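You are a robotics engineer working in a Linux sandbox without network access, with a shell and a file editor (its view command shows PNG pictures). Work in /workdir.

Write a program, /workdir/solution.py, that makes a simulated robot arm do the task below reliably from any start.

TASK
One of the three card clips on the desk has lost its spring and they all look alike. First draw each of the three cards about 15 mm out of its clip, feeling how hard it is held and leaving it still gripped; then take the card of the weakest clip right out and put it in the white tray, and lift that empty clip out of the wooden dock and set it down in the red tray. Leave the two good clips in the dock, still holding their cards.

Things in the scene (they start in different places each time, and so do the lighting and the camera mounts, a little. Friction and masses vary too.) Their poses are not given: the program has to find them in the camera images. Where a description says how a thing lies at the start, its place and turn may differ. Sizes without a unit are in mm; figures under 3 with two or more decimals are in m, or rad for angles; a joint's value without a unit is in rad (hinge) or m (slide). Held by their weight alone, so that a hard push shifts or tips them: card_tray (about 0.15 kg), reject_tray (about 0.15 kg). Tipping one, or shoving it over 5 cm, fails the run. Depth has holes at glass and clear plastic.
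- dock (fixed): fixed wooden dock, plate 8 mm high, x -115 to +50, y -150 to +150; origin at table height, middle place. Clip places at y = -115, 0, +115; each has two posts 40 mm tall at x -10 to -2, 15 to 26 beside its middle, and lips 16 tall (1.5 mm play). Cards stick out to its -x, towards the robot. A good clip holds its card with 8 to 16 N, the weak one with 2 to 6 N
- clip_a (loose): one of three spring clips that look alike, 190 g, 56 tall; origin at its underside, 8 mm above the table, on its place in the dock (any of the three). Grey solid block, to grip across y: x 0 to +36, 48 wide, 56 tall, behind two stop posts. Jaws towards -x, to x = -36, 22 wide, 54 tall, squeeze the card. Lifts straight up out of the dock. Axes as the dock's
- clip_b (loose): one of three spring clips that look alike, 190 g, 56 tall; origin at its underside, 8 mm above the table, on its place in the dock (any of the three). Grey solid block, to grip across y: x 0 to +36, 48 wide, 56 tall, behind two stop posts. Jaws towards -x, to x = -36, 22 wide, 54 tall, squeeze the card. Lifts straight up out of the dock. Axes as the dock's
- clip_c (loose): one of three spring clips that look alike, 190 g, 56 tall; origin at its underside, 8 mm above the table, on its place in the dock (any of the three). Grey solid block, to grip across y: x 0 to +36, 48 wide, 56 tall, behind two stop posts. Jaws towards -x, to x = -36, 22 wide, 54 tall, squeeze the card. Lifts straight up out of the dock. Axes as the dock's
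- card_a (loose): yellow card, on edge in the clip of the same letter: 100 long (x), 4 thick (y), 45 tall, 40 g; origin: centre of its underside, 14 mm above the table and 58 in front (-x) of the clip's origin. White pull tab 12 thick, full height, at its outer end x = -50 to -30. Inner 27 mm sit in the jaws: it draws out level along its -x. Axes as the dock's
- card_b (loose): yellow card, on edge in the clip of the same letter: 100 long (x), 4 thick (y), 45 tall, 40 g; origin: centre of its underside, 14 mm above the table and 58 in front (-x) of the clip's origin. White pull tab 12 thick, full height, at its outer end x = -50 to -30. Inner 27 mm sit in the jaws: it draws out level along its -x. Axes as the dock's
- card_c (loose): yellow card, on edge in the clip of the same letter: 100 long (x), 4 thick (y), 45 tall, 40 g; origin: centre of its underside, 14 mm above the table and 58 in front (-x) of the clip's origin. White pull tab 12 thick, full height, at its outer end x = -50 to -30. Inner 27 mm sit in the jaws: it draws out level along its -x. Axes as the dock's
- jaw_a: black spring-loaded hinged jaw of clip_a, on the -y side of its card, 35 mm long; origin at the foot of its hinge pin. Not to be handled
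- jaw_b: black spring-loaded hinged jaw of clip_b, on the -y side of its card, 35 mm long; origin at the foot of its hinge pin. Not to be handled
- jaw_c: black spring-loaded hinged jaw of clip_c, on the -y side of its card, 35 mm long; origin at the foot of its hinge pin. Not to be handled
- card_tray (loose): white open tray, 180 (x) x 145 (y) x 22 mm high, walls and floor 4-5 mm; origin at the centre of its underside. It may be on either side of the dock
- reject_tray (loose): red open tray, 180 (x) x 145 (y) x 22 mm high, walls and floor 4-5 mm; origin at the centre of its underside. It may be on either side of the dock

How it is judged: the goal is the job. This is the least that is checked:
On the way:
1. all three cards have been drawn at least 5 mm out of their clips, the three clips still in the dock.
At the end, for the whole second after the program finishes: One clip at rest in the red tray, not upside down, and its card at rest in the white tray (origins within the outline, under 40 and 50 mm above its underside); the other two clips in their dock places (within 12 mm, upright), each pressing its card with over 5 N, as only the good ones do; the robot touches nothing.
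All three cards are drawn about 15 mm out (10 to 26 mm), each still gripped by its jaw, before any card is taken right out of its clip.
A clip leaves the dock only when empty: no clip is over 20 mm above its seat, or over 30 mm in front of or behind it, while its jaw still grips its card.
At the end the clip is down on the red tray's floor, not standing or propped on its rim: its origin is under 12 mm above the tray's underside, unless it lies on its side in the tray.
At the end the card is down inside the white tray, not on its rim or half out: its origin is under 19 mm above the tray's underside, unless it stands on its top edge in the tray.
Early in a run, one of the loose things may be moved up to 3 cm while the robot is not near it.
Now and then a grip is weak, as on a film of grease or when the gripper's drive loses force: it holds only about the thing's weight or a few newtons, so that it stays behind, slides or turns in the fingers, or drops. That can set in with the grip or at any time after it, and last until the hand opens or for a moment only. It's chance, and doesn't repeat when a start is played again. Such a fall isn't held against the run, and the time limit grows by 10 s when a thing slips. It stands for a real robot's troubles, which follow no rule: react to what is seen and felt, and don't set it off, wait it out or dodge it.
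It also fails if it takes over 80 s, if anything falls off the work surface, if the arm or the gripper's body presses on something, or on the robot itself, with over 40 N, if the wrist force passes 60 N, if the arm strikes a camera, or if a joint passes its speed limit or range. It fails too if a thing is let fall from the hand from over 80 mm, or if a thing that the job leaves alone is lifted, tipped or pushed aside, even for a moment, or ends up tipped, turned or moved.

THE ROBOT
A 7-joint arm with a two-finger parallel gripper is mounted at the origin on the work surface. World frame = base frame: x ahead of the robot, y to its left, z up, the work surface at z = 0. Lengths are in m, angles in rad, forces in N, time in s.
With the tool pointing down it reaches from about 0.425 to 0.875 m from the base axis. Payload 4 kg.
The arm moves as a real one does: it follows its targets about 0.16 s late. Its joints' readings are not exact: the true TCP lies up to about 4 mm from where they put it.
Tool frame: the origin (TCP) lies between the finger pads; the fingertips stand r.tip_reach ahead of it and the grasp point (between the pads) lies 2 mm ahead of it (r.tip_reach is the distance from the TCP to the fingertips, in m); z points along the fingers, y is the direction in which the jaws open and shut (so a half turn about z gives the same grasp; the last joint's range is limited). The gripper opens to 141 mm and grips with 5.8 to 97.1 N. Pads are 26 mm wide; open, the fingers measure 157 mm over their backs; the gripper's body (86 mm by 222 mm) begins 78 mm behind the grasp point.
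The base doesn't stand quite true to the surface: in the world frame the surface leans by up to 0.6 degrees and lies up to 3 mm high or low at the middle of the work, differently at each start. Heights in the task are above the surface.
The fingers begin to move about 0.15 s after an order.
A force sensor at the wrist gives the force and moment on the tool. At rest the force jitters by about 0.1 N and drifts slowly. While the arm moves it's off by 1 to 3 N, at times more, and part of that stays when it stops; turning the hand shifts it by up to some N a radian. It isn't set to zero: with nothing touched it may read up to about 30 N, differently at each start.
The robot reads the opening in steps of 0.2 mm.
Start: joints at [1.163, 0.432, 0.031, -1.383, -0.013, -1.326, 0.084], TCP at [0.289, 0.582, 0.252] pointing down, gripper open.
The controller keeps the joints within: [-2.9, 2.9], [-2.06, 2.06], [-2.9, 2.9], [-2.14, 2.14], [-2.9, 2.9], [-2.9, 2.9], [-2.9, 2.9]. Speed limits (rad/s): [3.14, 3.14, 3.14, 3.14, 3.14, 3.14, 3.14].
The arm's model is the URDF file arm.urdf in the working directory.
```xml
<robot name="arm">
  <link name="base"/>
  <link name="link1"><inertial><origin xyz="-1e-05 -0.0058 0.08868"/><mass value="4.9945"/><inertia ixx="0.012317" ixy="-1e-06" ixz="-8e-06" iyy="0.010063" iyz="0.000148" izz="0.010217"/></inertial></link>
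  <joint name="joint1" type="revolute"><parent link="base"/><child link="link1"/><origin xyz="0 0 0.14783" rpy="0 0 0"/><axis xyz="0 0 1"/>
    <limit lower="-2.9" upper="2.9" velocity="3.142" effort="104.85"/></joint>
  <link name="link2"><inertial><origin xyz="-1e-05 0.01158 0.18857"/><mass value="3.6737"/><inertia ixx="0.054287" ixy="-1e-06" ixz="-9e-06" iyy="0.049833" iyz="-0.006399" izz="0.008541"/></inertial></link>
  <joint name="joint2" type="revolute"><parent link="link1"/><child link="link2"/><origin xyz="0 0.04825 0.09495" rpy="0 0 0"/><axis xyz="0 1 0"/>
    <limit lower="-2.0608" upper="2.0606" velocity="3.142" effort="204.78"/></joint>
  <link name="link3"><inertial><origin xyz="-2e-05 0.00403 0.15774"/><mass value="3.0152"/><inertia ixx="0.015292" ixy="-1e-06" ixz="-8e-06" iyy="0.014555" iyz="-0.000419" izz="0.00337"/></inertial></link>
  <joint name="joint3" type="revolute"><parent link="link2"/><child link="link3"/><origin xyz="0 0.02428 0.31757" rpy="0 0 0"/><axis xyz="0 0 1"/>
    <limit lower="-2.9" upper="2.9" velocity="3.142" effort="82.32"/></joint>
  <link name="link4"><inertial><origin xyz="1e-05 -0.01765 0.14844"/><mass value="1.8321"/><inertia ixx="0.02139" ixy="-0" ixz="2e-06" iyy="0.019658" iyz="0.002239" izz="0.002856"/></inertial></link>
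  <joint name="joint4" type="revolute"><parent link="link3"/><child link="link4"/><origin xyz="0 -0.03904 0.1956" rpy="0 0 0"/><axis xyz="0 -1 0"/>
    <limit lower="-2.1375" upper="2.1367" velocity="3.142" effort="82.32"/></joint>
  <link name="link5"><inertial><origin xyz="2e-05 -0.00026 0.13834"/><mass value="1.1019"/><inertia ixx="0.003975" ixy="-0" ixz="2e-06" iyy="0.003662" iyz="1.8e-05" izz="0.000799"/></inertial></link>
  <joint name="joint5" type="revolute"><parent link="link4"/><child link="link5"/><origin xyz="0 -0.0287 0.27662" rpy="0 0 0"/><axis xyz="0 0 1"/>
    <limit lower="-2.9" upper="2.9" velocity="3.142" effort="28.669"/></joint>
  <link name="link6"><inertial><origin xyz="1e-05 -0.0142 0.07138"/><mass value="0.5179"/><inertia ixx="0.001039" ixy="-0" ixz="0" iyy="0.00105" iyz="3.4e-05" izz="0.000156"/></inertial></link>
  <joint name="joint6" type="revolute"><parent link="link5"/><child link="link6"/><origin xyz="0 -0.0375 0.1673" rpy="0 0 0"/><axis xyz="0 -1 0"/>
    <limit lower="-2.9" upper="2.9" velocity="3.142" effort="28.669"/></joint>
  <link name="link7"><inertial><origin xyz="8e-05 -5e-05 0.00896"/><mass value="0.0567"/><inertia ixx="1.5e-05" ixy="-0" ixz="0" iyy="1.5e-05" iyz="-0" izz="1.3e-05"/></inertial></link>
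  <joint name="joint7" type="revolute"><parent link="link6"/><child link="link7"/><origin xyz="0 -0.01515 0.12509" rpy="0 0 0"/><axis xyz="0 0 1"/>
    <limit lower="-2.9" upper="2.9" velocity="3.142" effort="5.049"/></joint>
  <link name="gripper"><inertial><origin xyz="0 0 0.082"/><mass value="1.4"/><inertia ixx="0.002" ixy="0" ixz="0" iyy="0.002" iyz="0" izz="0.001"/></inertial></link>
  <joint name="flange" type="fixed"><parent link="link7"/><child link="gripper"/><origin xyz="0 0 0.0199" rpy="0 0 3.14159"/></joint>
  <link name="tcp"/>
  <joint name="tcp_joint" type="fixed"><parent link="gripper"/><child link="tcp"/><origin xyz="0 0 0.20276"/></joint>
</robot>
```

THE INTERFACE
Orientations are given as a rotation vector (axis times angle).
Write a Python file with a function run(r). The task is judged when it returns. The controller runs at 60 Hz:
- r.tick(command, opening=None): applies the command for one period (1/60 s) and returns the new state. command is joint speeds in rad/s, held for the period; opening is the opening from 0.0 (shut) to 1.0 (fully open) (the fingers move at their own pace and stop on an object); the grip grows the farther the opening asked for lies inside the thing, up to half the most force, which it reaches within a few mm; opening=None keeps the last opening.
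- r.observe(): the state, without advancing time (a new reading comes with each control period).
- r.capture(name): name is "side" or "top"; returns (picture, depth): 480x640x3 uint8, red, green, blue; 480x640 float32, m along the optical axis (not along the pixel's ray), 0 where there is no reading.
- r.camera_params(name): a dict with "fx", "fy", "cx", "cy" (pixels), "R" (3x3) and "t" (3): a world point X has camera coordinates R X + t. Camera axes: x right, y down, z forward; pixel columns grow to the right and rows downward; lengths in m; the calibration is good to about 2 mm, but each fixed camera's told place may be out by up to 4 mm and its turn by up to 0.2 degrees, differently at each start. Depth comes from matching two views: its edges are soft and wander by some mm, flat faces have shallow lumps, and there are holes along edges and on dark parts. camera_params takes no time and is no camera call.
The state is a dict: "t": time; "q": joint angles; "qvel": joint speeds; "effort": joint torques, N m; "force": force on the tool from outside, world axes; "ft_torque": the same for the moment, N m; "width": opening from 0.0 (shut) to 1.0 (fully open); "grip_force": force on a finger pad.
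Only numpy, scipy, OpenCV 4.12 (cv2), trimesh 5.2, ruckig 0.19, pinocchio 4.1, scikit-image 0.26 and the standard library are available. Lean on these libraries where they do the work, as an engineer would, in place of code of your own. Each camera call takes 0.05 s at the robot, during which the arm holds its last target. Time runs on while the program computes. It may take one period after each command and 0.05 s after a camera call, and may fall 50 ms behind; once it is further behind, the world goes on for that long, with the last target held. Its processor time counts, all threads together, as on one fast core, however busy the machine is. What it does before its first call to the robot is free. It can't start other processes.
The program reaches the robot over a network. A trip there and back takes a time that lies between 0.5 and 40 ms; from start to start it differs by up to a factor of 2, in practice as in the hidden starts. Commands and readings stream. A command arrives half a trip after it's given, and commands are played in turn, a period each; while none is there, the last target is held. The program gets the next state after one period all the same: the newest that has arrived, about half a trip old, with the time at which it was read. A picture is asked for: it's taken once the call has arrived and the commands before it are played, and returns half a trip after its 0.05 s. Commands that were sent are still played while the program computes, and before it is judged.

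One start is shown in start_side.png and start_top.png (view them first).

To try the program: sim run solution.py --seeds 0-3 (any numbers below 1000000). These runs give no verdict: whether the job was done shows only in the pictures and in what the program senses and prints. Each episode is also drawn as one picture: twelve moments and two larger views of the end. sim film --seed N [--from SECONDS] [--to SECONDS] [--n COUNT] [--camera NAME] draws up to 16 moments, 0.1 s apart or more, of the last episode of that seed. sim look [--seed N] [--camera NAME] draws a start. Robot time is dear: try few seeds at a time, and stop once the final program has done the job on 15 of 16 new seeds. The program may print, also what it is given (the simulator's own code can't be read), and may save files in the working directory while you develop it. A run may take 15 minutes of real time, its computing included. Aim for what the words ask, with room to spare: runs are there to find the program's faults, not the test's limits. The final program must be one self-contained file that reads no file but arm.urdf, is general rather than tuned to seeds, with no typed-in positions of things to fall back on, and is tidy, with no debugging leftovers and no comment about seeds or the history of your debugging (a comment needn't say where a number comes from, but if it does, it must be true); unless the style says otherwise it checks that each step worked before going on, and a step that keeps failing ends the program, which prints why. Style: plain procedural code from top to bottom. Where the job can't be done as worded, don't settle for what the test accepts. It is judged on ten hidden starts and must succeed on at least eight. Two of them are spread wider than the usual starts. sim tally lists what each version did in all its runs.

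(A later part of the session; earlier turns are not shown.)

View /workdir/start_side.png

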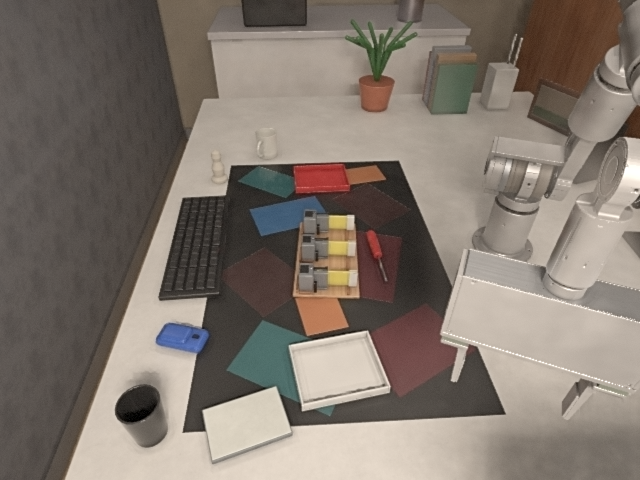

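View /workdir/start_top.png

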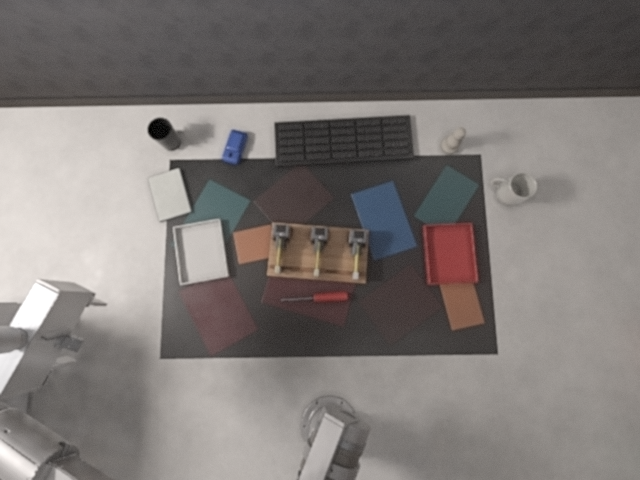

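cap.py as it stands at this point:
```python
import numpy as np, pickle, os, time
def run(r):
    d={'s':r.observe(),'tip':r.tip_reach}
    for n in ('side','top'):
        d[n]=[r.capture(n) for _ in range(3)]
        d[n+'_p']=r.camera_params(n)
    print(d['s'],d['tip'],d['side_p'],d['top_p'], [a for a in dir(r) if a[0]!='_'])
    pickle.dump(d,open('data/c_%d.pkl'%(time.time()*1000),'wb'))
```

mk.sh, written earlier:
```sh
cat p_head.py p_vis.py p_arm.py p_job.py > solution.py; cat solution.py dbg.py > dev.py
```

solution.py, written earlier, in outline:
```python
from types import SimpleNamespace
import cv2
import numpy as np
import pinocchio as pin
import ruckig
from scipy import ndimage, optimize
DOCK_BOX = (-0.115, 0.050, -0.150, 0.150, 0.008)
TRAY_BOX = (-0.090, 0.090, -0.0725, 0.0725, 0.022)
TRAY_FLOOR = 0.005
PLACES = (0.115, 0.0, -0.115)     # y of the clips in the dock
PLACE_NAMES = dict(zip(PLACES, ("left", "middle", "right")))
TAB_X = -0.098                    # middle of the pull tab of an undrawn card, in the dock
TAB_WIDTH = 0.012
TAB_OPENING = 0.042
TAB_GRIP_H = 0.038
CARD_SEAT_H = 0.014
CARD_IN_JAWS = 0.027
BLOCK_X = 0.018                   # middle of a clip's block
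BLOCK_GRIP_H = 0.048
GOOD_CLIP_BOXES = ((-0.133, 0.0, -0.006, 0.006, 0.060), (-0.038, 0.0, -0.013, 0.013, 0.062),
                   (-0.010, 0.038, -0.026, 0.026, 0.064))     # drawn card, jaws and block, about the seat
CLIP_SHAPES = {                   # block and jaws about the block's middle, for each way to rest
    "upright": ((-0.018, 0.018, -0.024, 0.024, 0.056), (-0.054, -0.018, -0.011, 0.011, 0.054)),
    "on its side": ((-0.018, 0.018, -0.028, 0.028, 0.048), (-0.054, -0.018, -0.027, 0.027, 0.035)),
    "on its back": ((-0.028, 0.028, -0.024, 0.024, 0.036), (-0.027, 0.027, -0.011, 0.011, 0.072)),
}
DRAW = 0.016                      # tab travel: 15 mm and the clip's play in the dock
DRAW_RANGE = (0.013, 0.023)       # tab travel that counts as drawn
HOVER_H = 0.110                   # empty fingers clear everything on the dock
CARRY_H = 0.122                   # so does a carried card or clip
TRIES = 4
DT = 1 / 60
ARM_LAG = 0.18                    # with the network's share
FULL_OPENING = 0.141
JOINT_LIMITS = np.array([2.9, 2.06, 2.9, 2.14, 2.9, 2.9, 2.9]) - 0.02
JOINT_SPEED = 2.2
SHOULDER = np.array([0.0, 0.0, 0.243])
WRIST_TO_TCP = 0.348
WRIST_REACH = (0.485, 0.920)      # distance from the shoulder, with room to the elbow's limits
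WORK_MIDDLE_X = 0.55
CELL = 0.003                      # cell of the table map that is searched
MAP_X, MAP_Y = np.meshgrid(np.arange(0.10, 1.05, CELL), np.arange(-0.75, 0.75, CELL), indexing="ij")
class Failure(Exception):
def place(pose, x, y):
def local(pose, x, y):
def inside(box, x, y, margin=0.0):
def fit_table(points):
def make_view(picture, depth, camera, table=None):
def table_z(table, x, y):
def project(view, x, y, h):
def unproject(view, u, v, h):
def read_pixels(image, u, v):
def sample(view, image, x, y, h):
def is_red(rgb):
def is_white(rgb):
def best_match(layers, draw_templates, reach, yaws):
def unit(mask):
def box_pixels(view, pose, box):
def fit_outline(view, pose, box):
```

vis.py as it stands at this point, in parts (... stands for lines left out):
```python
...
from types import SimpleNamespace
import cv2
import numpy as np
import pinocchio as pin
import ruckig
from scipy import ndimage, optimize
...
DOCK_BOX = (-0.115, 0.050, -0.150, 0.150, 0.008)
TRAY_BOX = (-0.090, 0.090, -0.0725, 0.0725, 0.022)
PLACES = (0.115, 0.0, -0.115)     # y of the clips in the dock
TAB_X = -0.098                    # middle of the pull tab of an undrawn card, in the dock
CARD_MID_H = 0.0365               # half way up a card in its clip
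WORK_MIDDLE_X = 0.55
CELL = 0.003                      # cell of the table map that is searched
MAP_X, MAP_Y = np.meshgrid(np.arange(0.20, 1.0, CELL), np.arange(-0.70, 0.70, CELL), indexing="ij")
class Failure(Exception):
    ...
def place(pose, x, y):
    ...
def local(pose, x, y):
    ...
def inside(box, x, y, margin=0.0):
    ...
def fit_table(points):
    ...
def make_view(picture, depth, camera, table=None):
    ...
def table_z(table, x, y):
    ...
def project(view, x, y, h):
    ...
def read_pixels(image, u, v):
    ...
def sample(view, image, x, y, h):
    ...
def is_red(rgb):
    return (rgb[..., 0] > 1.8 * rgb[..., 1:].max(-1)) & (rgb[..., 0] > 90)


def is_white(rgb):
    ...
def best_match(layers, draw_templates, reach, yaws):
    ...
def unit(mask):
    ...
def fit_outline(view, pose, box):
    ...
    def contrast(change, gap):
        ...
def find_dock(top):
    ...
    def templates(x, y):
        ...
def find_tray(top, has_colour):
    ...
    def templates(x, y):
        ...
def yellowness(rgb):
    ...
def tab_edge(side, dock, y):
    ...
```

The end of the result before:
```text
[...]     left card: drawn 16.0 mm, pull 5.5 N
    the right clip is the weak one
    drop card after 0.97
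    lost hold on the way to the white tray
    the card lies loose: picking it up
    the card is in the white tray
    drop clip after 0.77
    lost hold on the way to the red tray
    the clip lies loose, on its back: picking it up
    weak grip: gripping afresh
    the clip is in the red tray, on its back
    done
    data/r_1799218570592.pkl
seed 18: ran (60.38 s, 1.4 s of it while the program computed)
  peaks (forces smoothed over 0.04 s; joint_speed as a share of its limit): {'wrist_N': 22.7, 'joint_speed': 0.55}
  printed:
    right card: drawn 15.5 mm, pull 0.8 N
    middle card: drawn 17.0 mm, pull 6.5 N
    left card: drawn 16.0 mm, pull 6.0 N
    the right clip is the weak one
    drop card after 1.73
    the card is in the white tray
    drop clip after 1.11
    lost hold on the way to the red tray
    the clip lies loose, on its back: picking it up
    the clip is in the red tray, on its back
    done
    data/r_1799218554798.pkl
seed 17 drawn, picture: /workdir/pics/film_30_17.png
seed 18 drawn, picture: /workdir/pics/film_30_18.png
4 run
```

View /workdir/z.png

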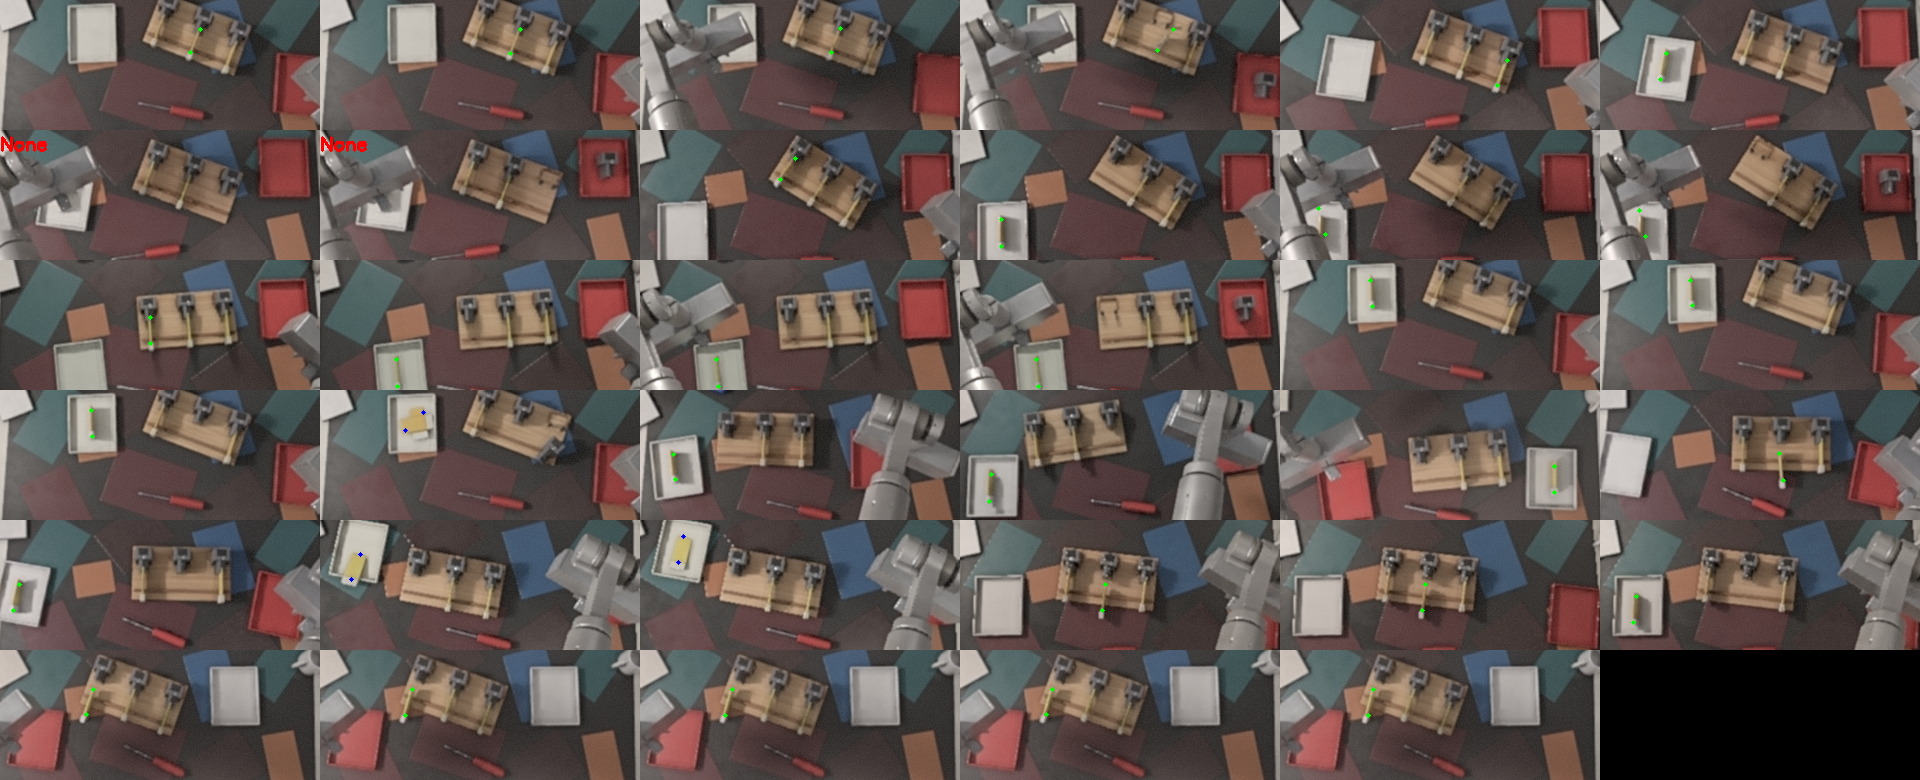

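```bash
cd /workdir; cat > cap.py <<'E'
import numpy as np, pickle, time
def run(r):
    d={}
    for n in ('side','top'):
        d[n]=[r.capture(n)]; d[n+'_p']=r.camera_params(n)
    n='data/d_%d.pkl'%(time.time()*1e6); pickle.dump(d,open(n,'wb')); print(n)
E
sim run cap.py --seeds 13-52 > cap.log; python - <<'E'
import re,os
for s,f in re.findall(r'seed (\d+): ran.*?(data/d_\d+.pkl)',open('cap.log').read(),re.S): os.rename(f,'data/s_%03d.pkl'%int(s))
import pickle,glob,numpy as np,cv2
D=[pickle.load(open(f,'rb')) for f in sorted(glob.glob('data/s_*'))]
for n,sl in(('top',np.s_[140:360,140:520]),('side',np.s_[150:370,160:540])):
    ims=[d[n][0][0][sl][...,::-1] for d in D]
    cv2.imwrite(n+'s.png',np.vstack([np.hstack(ims[i:i+5]) for i in range(0,40,5)]))
E
```

View /workdir/tops.png

View /workdir/sides.png

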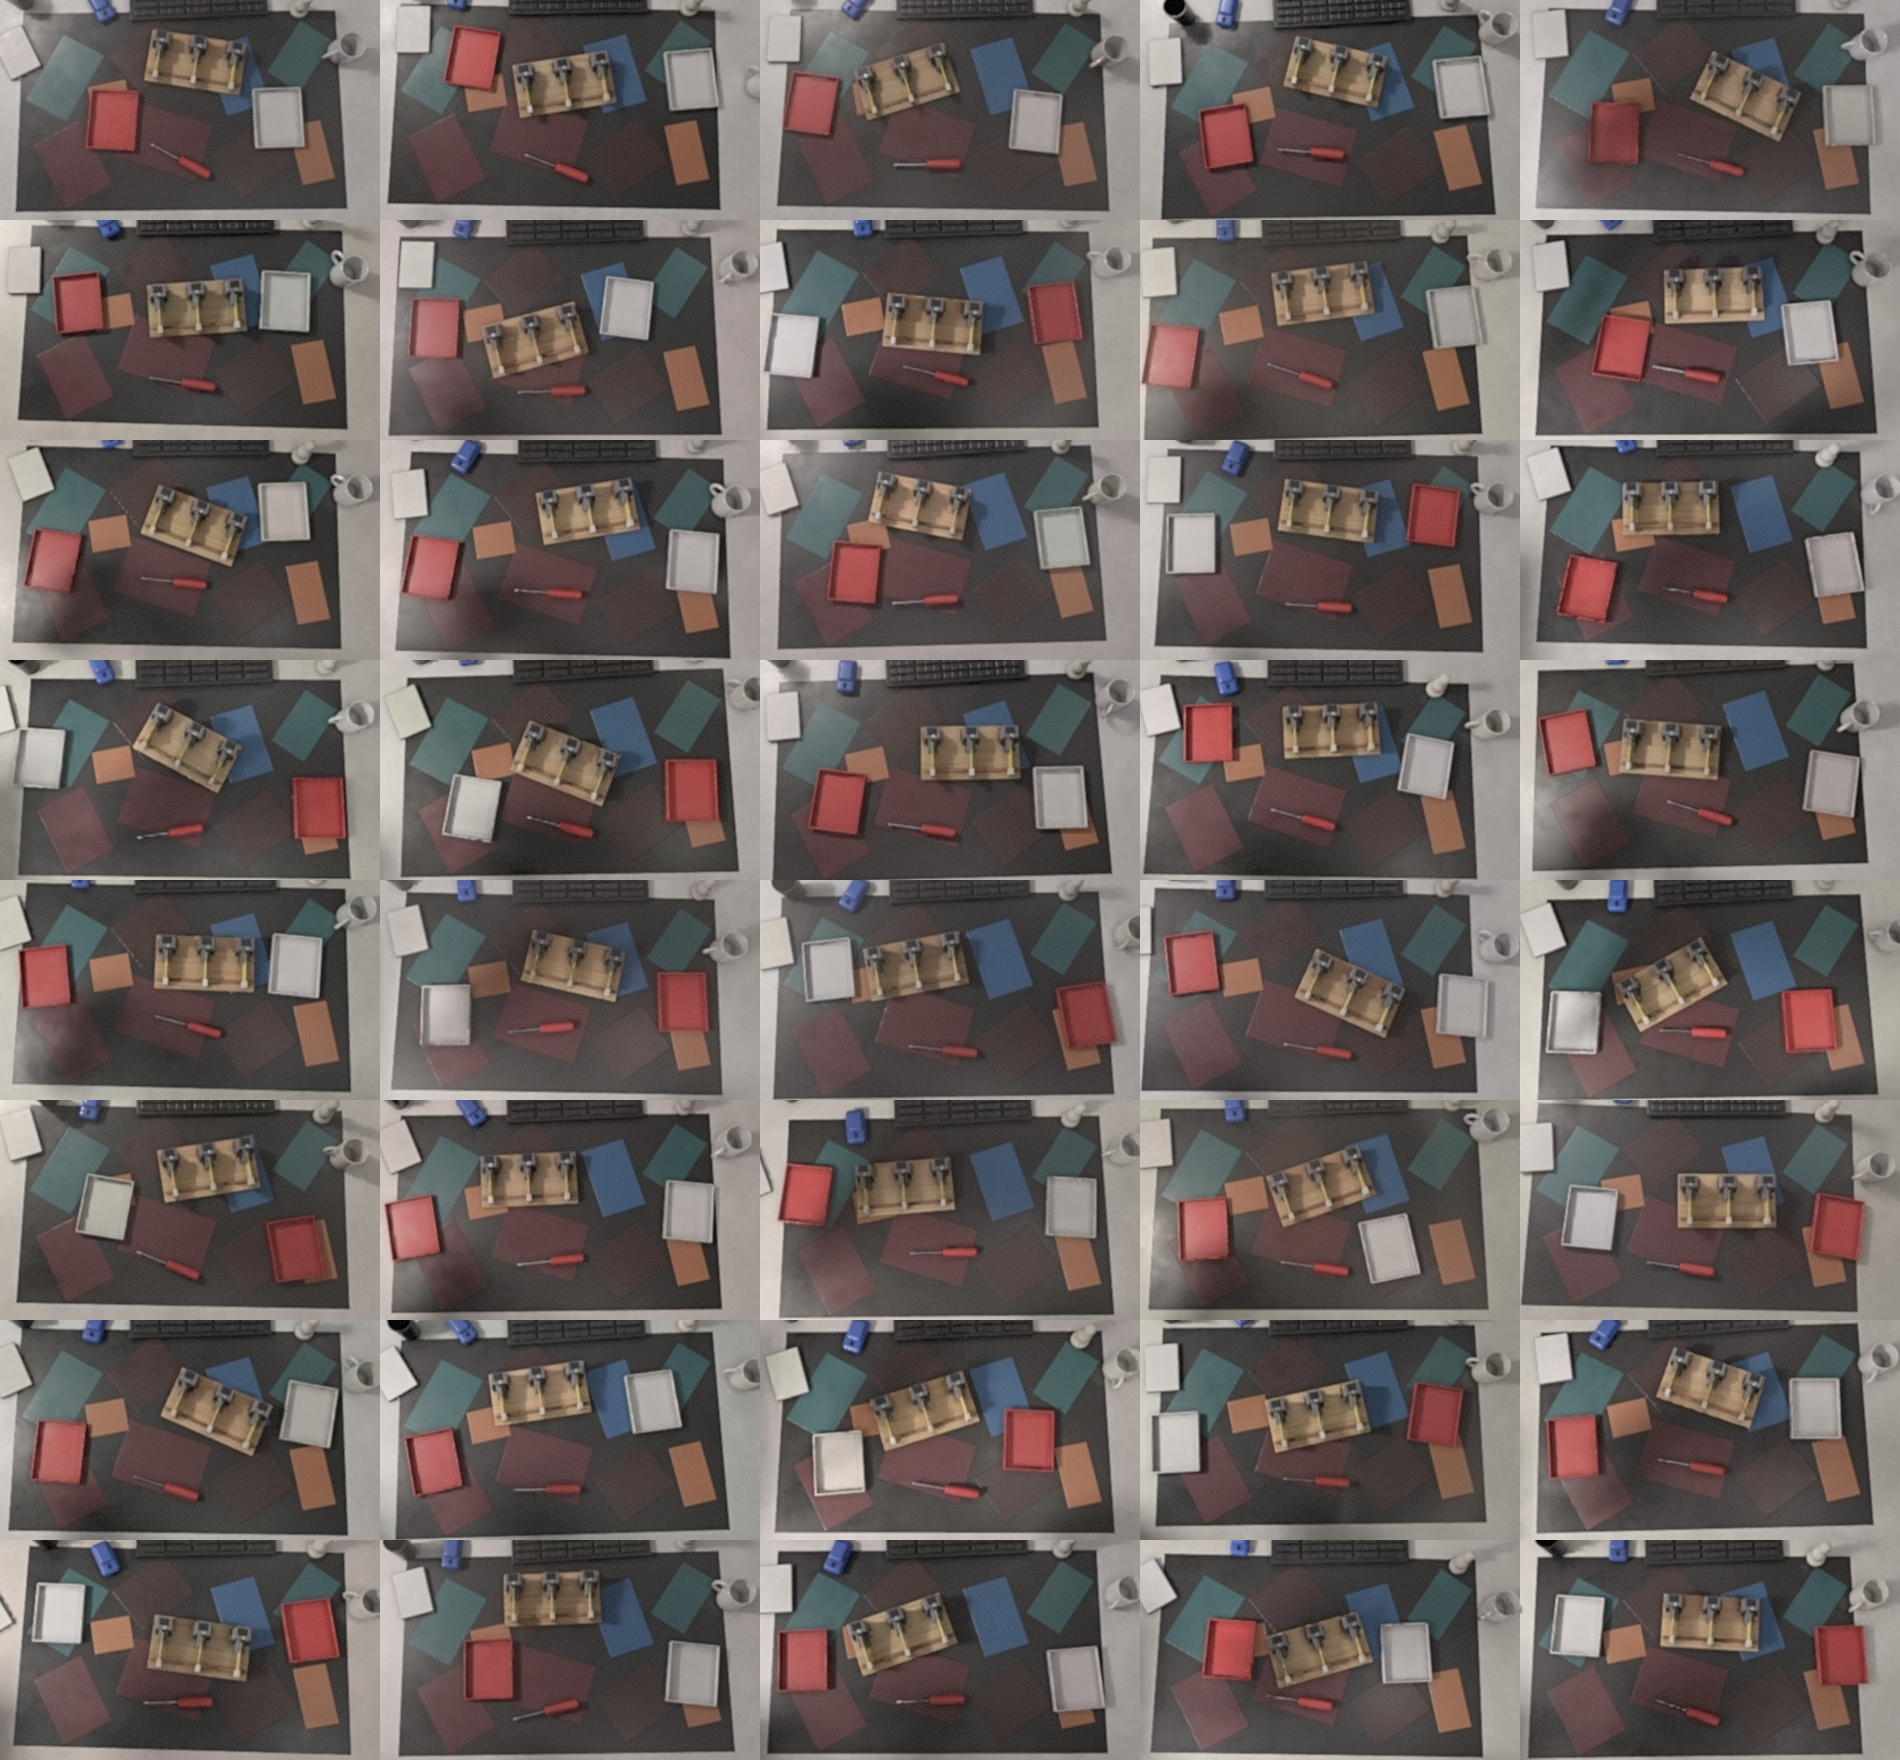

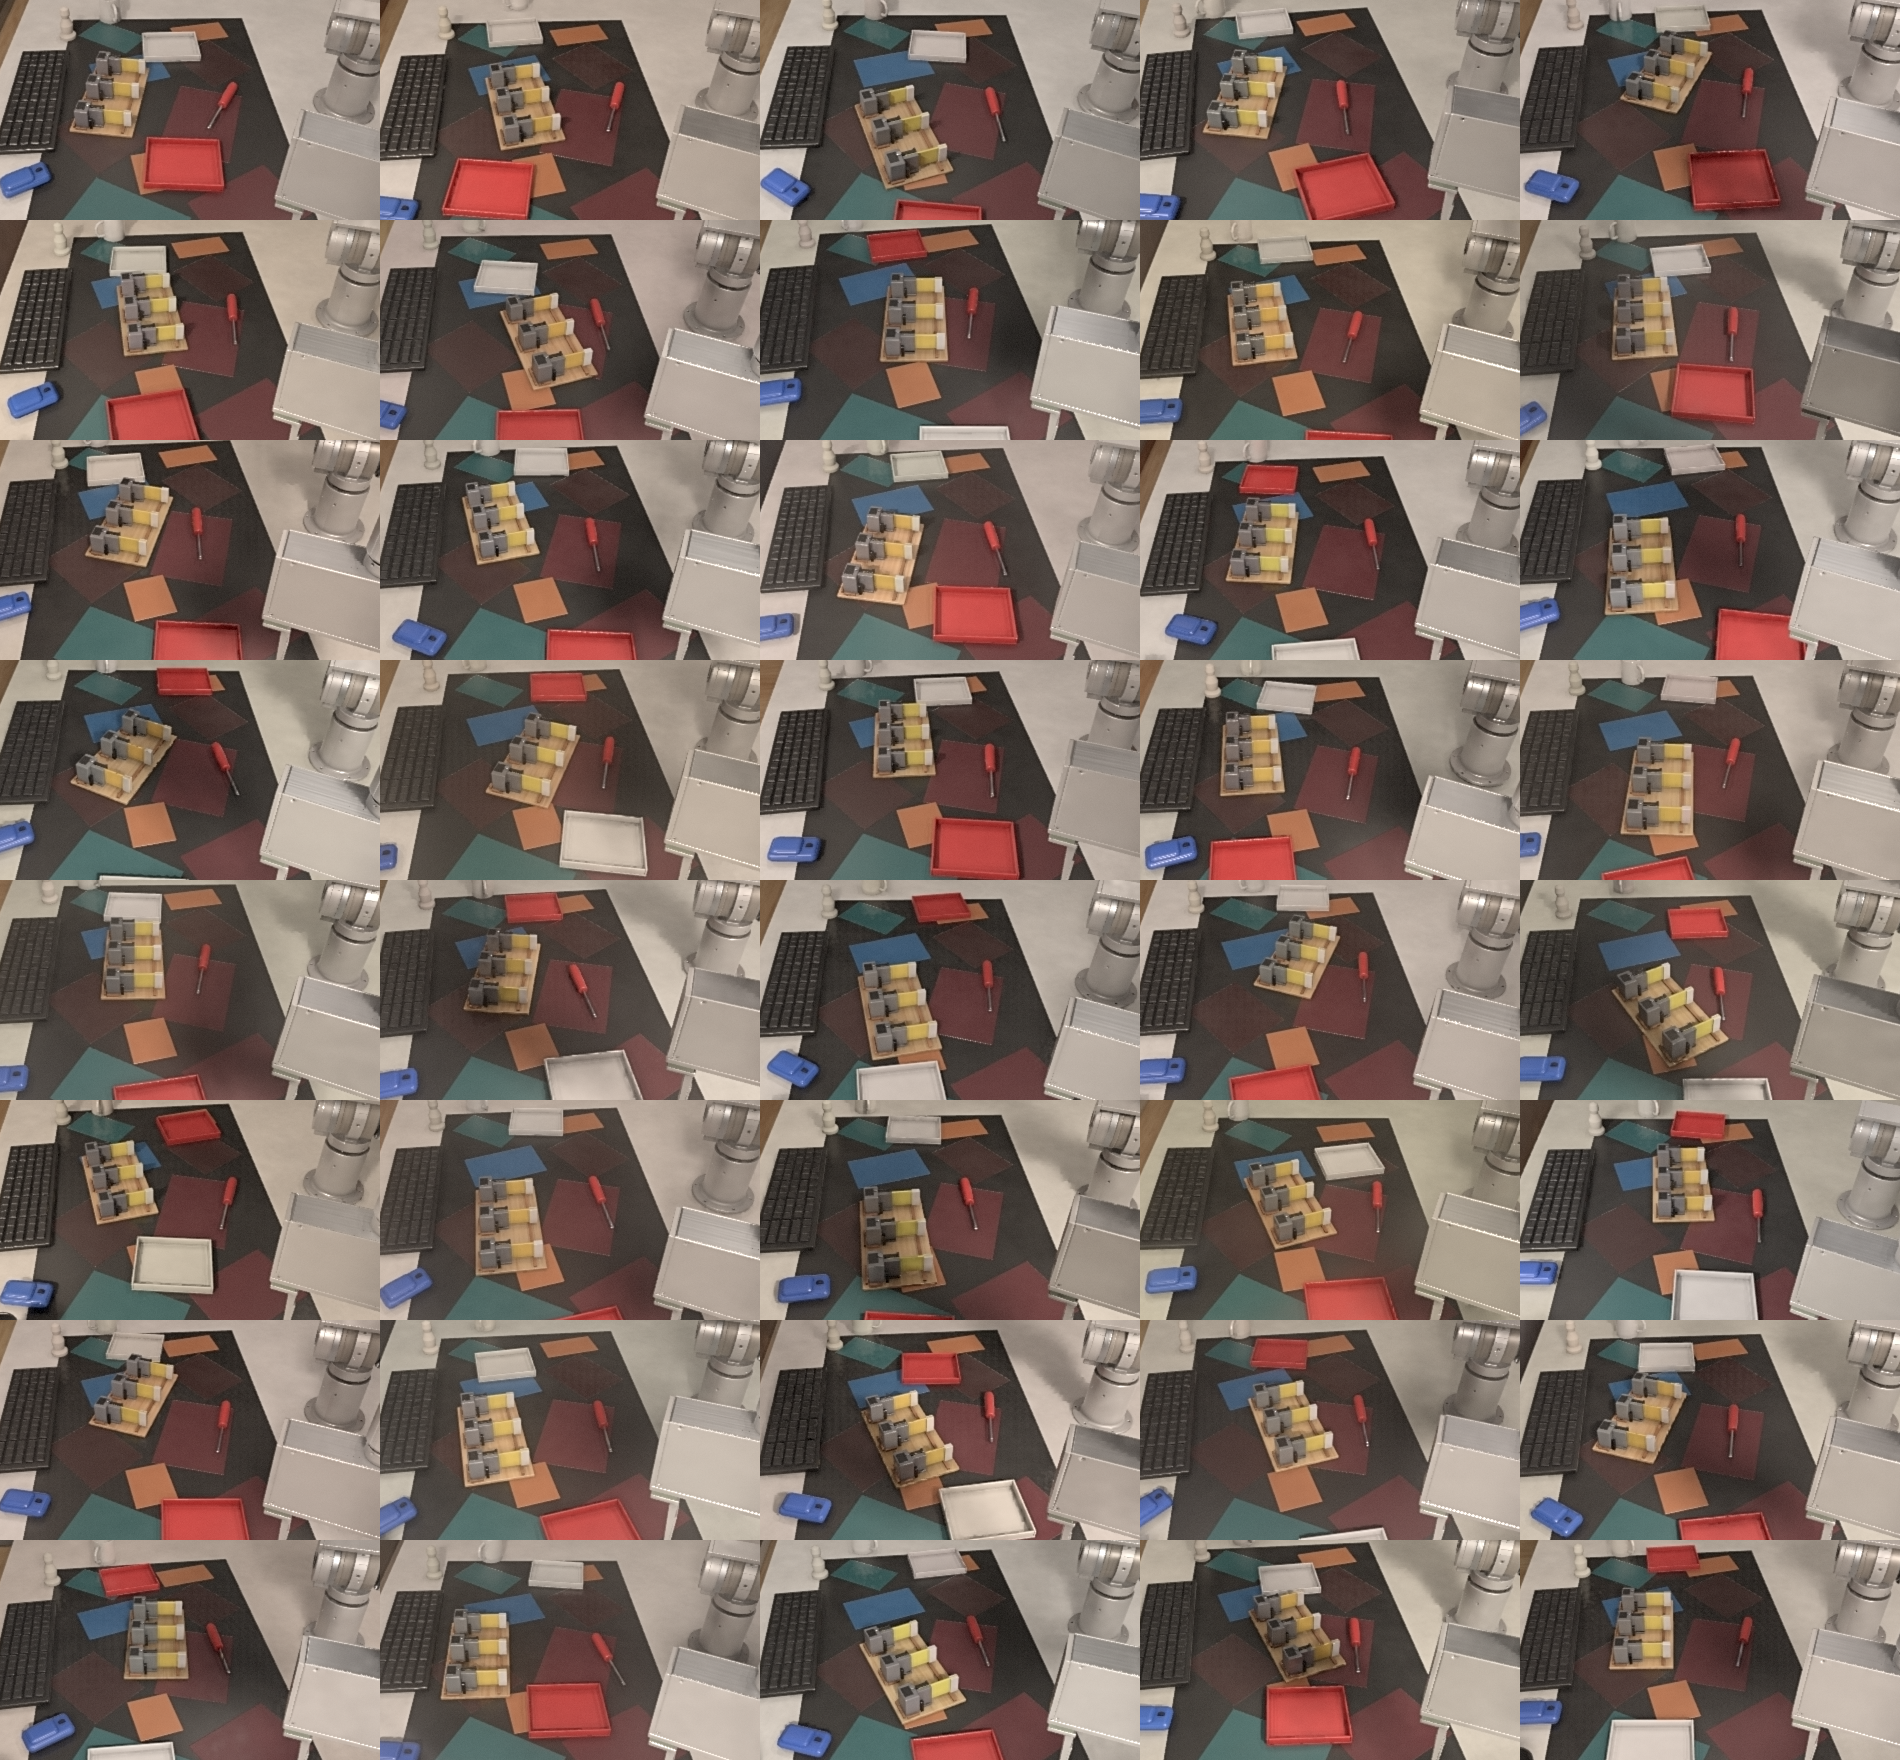

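```bash
cd /workdir; python - <<'E'
s=open('p_vis.py').read()
s=s.replace('''    return (rgb[..., 0] > 1.8 * rgb[..., 1:].max(-1)) & (rgb[..., 0] > 90)''','''    red, green, blue = np.moveaxis(rgb, -1, 0)
    return (red > 1.35 * green) & (red > green + 48) & (green - blue < 0.3 * (red - green))''')
open('p_vis.py','w').write(s)
E
sh mk.sh; cat > t8.py <<'E'
from solution import *; import solution,pickle,glob
np.set_printoptions(precision=2,suppress=True,linewidth=220)
bm=solution.best_match; SC=[]
def b2(*a):
    r=bm(*a); SC.append(r[1]); return r
solution.best_match=b2
out=[];o2=[]
for f in sorted(glob.glob('data/s_*'))+sorted(glob.glob('data/c_*')):
    d=pickle.load(open(f,'rb')); SC.clear()
    top=make_view(*d['top'][0],d['top_p']); side=make_view(*d['side'][0],d['side_p'])
    dk=find_dock(top); ds=fit_outline(side,dk,DOCK_BOX); w=find_tray(top,'white'); rd=find_tray(top,'red')
    h, x = np.meshgrid(np.linspace(0.028, 0.048, 9), np.arange(-0.123, -0.060, 0.01), indexing="ij")
    print(f[5:10],np.array(SC),np.round((ds-dk)*1e3),np.array([tab_edge(side,ds,y) or np.nan for y in PLACES])*1e3,yellowness(sample(side, side.rgb, *place(ds, x, -.109), h)).mean(0))
    x,y=np.mgrid[.07:-.13:-.002,.17:-.17:-.002]
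    im=sample(top,top.rgb,*place(dk,x,y),.06).astype(np.uint8)[:100,:170,::-1].copy()
    for k in (27,85,142): cv2.rectangle(im,(k-12,17),(k+12,35),(0,255,0),1);cv2.rectangle(im,(k-4,78),(k+4,90),(0,255,0),1)
    row=[im]
    for p in (w,rd):
        x,y=np.mgrid[.1:-.1:-.002,.09:-.09:-.002]
        im=sample(top,top.rgb,*place(p if p is not None else dk,x,y),.022).astype(np.uint8)[:100,:90,::-1].copy(); cv2.rectangle(im,(9,5),(81,95),(0,255,0),1);row.append(im)
    h,x=np.mgrid[.065:.005:-.0018,-.14:-.02:.001]
    row.append(np.vstack([sample(side,side.rgb,*place(ds,x,y+.006),h).astype(np.uint8)[:33,:120,::-1] for y in PLACES]+[np.zeros((1,120,3),np.uint8)])); row[-1][:,52]=(255,0,0)
    out.append(np.hstack(row))
cv2.imwrite('z.png',np.vstack([np.hstack(out[i:i+4]) for i in range(0,len(out),4)]))
E
python t8.py
```

View /workdir/z.png

```text
s_013 [0.84 1.43 1.37] [-5. -6.  1.] [-87.5 -87.5   nan] [-0.21  0.04  0.07  0.13  0.32  0.38  0.38]
s_014 [0.88 1.39 1.41] [ 4. -8.  1.] [-87.5 -88.    nan] [-0.16 -0.09  0.07  0.14  0.32  0.37  0.37]
s_015 [0.85 1.45 1.31] [-1. -2. -2.] [-86.5 -87.5 -87.5] [0.07 0.11 0.07 0.13 0.35 0.41 0.41]
s_016 [0.89 1.39 1.38] [ 5. -8.  3.] [-88. -88.  nan] [-0.2   0.04  0.07  0.13  0.34  0.4   0.4 ]
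s_017 [0.86 1.35 1.27] [  4. -13.   0.] [-87.5 -89.  -88. ] [0.12 0.12 0.1  0.15 0.33 0.38 0.38]
s_018 [0.88 1.4  1.3 ] [-1. -0.  3.] [-88. -88. -88.] [0.1  0.19 0.09 0.16 0.35 0.4  0.41]
s_019 [0.87 1.47 1.27] [ 2. -8. -1.] [-87.  -87.5 -87.5] [0.07 0.11 0.06 0.11 0.31 0.36 0.36]
s_020 [0.88 1.33 1.38] [ 3. -4.  1.] [-88. -88. -88.] [0.07 0.14 0.06 0.11 0.33 0.39 0.39]
s_021 [0.9  1.37 1.31] [-7. -7. -0.] [-87.  -87.5   nan] [-0.43 -0.22  0.08  0.14  0.32  0.37  0.37]
s_022 [0.88 1.45 1.41] [-0. -2.  2.] [-87.5 -87.    nan] [-0.28 -0.11  0.05  0.11  0.3   0.36  0.36]
s_023 [0.88 1.46 1.29] [-1. -5.  5.] [-87.5 -88.  -87.5] [0.15 0.16 0.1  0.14 0.33 0.38 0.38]
s_024 [0.89 1.5  1.4 ] [  5. -16.   1.] [-88.5   nan   nan] [-0.36 -0.21  0.05  0.13  0.33  0.39  0.39]
s_025 [0.87 1.41 1.39] [ 1. -2. -4.] [-87.5 -88.  -87.5] [0.15 0.16 0.09 0.13 0.31 0.35 0.35]
s_026 [0.89 1.17 1.46] [7. 1. 6.] [-87.5 -87.    nan] [-0.37 -0.1   0.06  0.13  0.35  0.43  0.43]
s_027 [0.86 1.4  1.37] [-7. -0.  4.] [-88. -88. -88.] [0.07 0.14 0.07 0.13 0.36 0.41 0.41]
s_028 [0.87 1.31 1.46] [ 1. -7. -3.] [-88.5 -88.  -89. ] [0.18 0.15 0.12 0.16 0.33 0.36 0.36]
s_029 [0.86 1.3  1.42] [-3. -2. -7.] [-88.  -87.5 -87.5] [0.16 0.18 0.1  0.14 0.35 0.4  0.4 ]
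s_030 [0.88 1.41 1.36] [ 7. -7.  4.] [-88.  -88.  -88.5] [0.09 0.14 0.07 0.14 0.34 0.4  0.41]
s_031 [0.86 1.47 1.48] [-9. -9.  2.] [-88.5 -88.5   nan] [-0.36 -0.09  0.06  0.13  0.32  0.37  0.37]
s_032 [0.88 1.42 1.48] [  1. -11.   2.] [-87.  -87.5 -88. ] [0.04 0.1  0.08 0.13 0.34 0.39 0.39]
s_033 [0.86 1.45 1.43] [-2.  0.  5.] [-87.  -87.5 -87.5] [0.11 0.14 0.08 0.12 0.32 0.38 0.38]
s_034 [0.85 1.31 1.43] [-3.  0. -5.] [-87. -87. -87.] [0.12 0.15 0.08 0.12 0.3  0.36 0.36]
s_035 [0.87 1.34 1.45] [-3. -2. -1.] [-87.5 -88.  -88. ] [0.07 0.17 0.06 0.12 0.34 0.39 0.39]
s_036 [0.86 1.34 1.38] [-0. -6.  2.] [-88.  -88.5 -88. ] [0.13 0.14 0.08 0.14 0.34 0.39 0.39]
s_037 [0.86 1.4  1.45] [-0. -2. -4.] [-88.  -87.5 -87.5] [0.08 0.12 0.06 0.11 0.32 0.4  0.41]
s_038 [0.88 1.3  1.35] [-3. -2. -2.] [-88.  nan  nan] [-0.36 -0.07  0.1   0.18  0.35  0.4   0.4 ]
s_039 [0.89 1.43 1.42] [ 1. -6.  3.] [-88.  -88.5 -88.5] [0.09 0.14 0.08 0.12 0.31 0.35 0.35]
s_040 [0.85 1.51 1.47] [ 5. 10. -3.] [-86.5 -86.5 -86. ] [0.09 0.17 0.1  0.11 0.34 0.41 0.41]
s_041 [0.87 1.44 1.36] [-2. -2.  6.] [-80.5 -82.    nan] [-0.33 -0.28  0.04  0.11  0.23  0.35  0.37]
s_042 [0.87 1.32 1.46] [-0. -5. -2.] [-88.  -87.5 -87.5] [0.05 0.13 0.05 0.11 0.3  0.36 0.36]
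s_043 [0.86 1.48 1.38] [-1. -9. -5.] [-88.  -88.5 -88.5] [0.14 0.14 0.1  0.16 0.34 0.39 0.39]
s_044 [0.86 1.43 1.38] [-1. -6.  1.] [-88. -88. -88.] [-0.    0.08  0.08  0.13  0.32  0.37  0.37]
s_045 [0.9  1.34 1.4 ] [-4.  1.  1.] [-88.5 -88.5 -87.5] [0.02 0.11 0.08 0.13 0.3  0.36 0.37]
s_046 [0.87 1.2  1.44] [ 1. -1.  1.] [-87.5 -87.  -87.5] [0.1  0.12 0.06 0.12 0.31 0.38 0.38]
s_047 [0.88 1.51 1.39] [-7. -1.  2.] [-87.  -87.5 -87.5] [-0.13  0.04  0.09  0.13  0.31  0.36  0.36]
s_048 [0.89 1.45 1.41] [-2.  2.  9.] [-87.5 -88.  -88. ] [0.07 0.14 0.06 0.11 0.33 0.39 0.39]
s_049 [0.9  1.45 1.26] [-2. -2.  2.] [-87.5 -87.5   nan] [-0.26 -0.03  0.06  0.11  0.31  0.36  0.36]
s_050 [0.89 1.37 1.36] [3. 7. 1.] [-86.5 -86.  -87. ] [0.06 0.12 0.05 0.1  0.33 0.42 0.43]
s_051 [0.87 1.38 1.41] [-3. -8.  8.] [-88.5 -89.  -89. ] [0.08 0.1  0.07 0.13 0.31 0.37 0.37]
s_052 [0.88 1.43 1.51] [ 1.  0. -3.] [-87.5 -87.    nan] [-0.23 -0.08  0.06  0.11  0.32  0.38  0.39]
c_179 [0.87 1.34 1.46] [-1. -1. -4.] [-88.5 -88.5 -88.5] [0.15 0.17 0.11 0.16 0.32 0.37 0.36]
c_179 [0.83 1.42 1.47] [  3. -11.  -0.] [-87.5 -87.  -87.5] [0.07 0.15 0.12 0.19 0.36 0.42 0.4 ]
c_179 [0.87 1.37 1.44] [-6. -4.  1.] [-88.  -88.5 -88.5] [0.11 0.13 0.07 0.14 0.34 0.4  0.4 ]
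c_179 [0.87 1.32 1.46] [2. 3. 1.] [-89.  -88.5 -88. ] [0.18 0.15 0.1  0.15 0.32 0.37 0.37]
c_179 [0.89 1.39 1.39] [ 2. -1.  6.] [-87.  -87.5 -87.5] [0.09 0.15 0.08 0.12 0.32 0.37 0.37]
c_179 [0.9  1.36 1.48] [ 3. -4.  3.] [-88. -88. -88.] [0.1  0.15 0.07 0.13 0.33 0.39 0.39]
c_179 [0.83 1.4  1.43] [ 2. -3.  4.] [-87.  -87.5 -88. ] [0.08 0.14 0.07 0.12 0.33 0.37 0.37]
c_179 [0.88 1.41 1.37] [ 1. -3. -1.] [-88.  -87.5 -88.5] [0.08 0.14 0.07 0.13 0.32 0.38 0.38]
```

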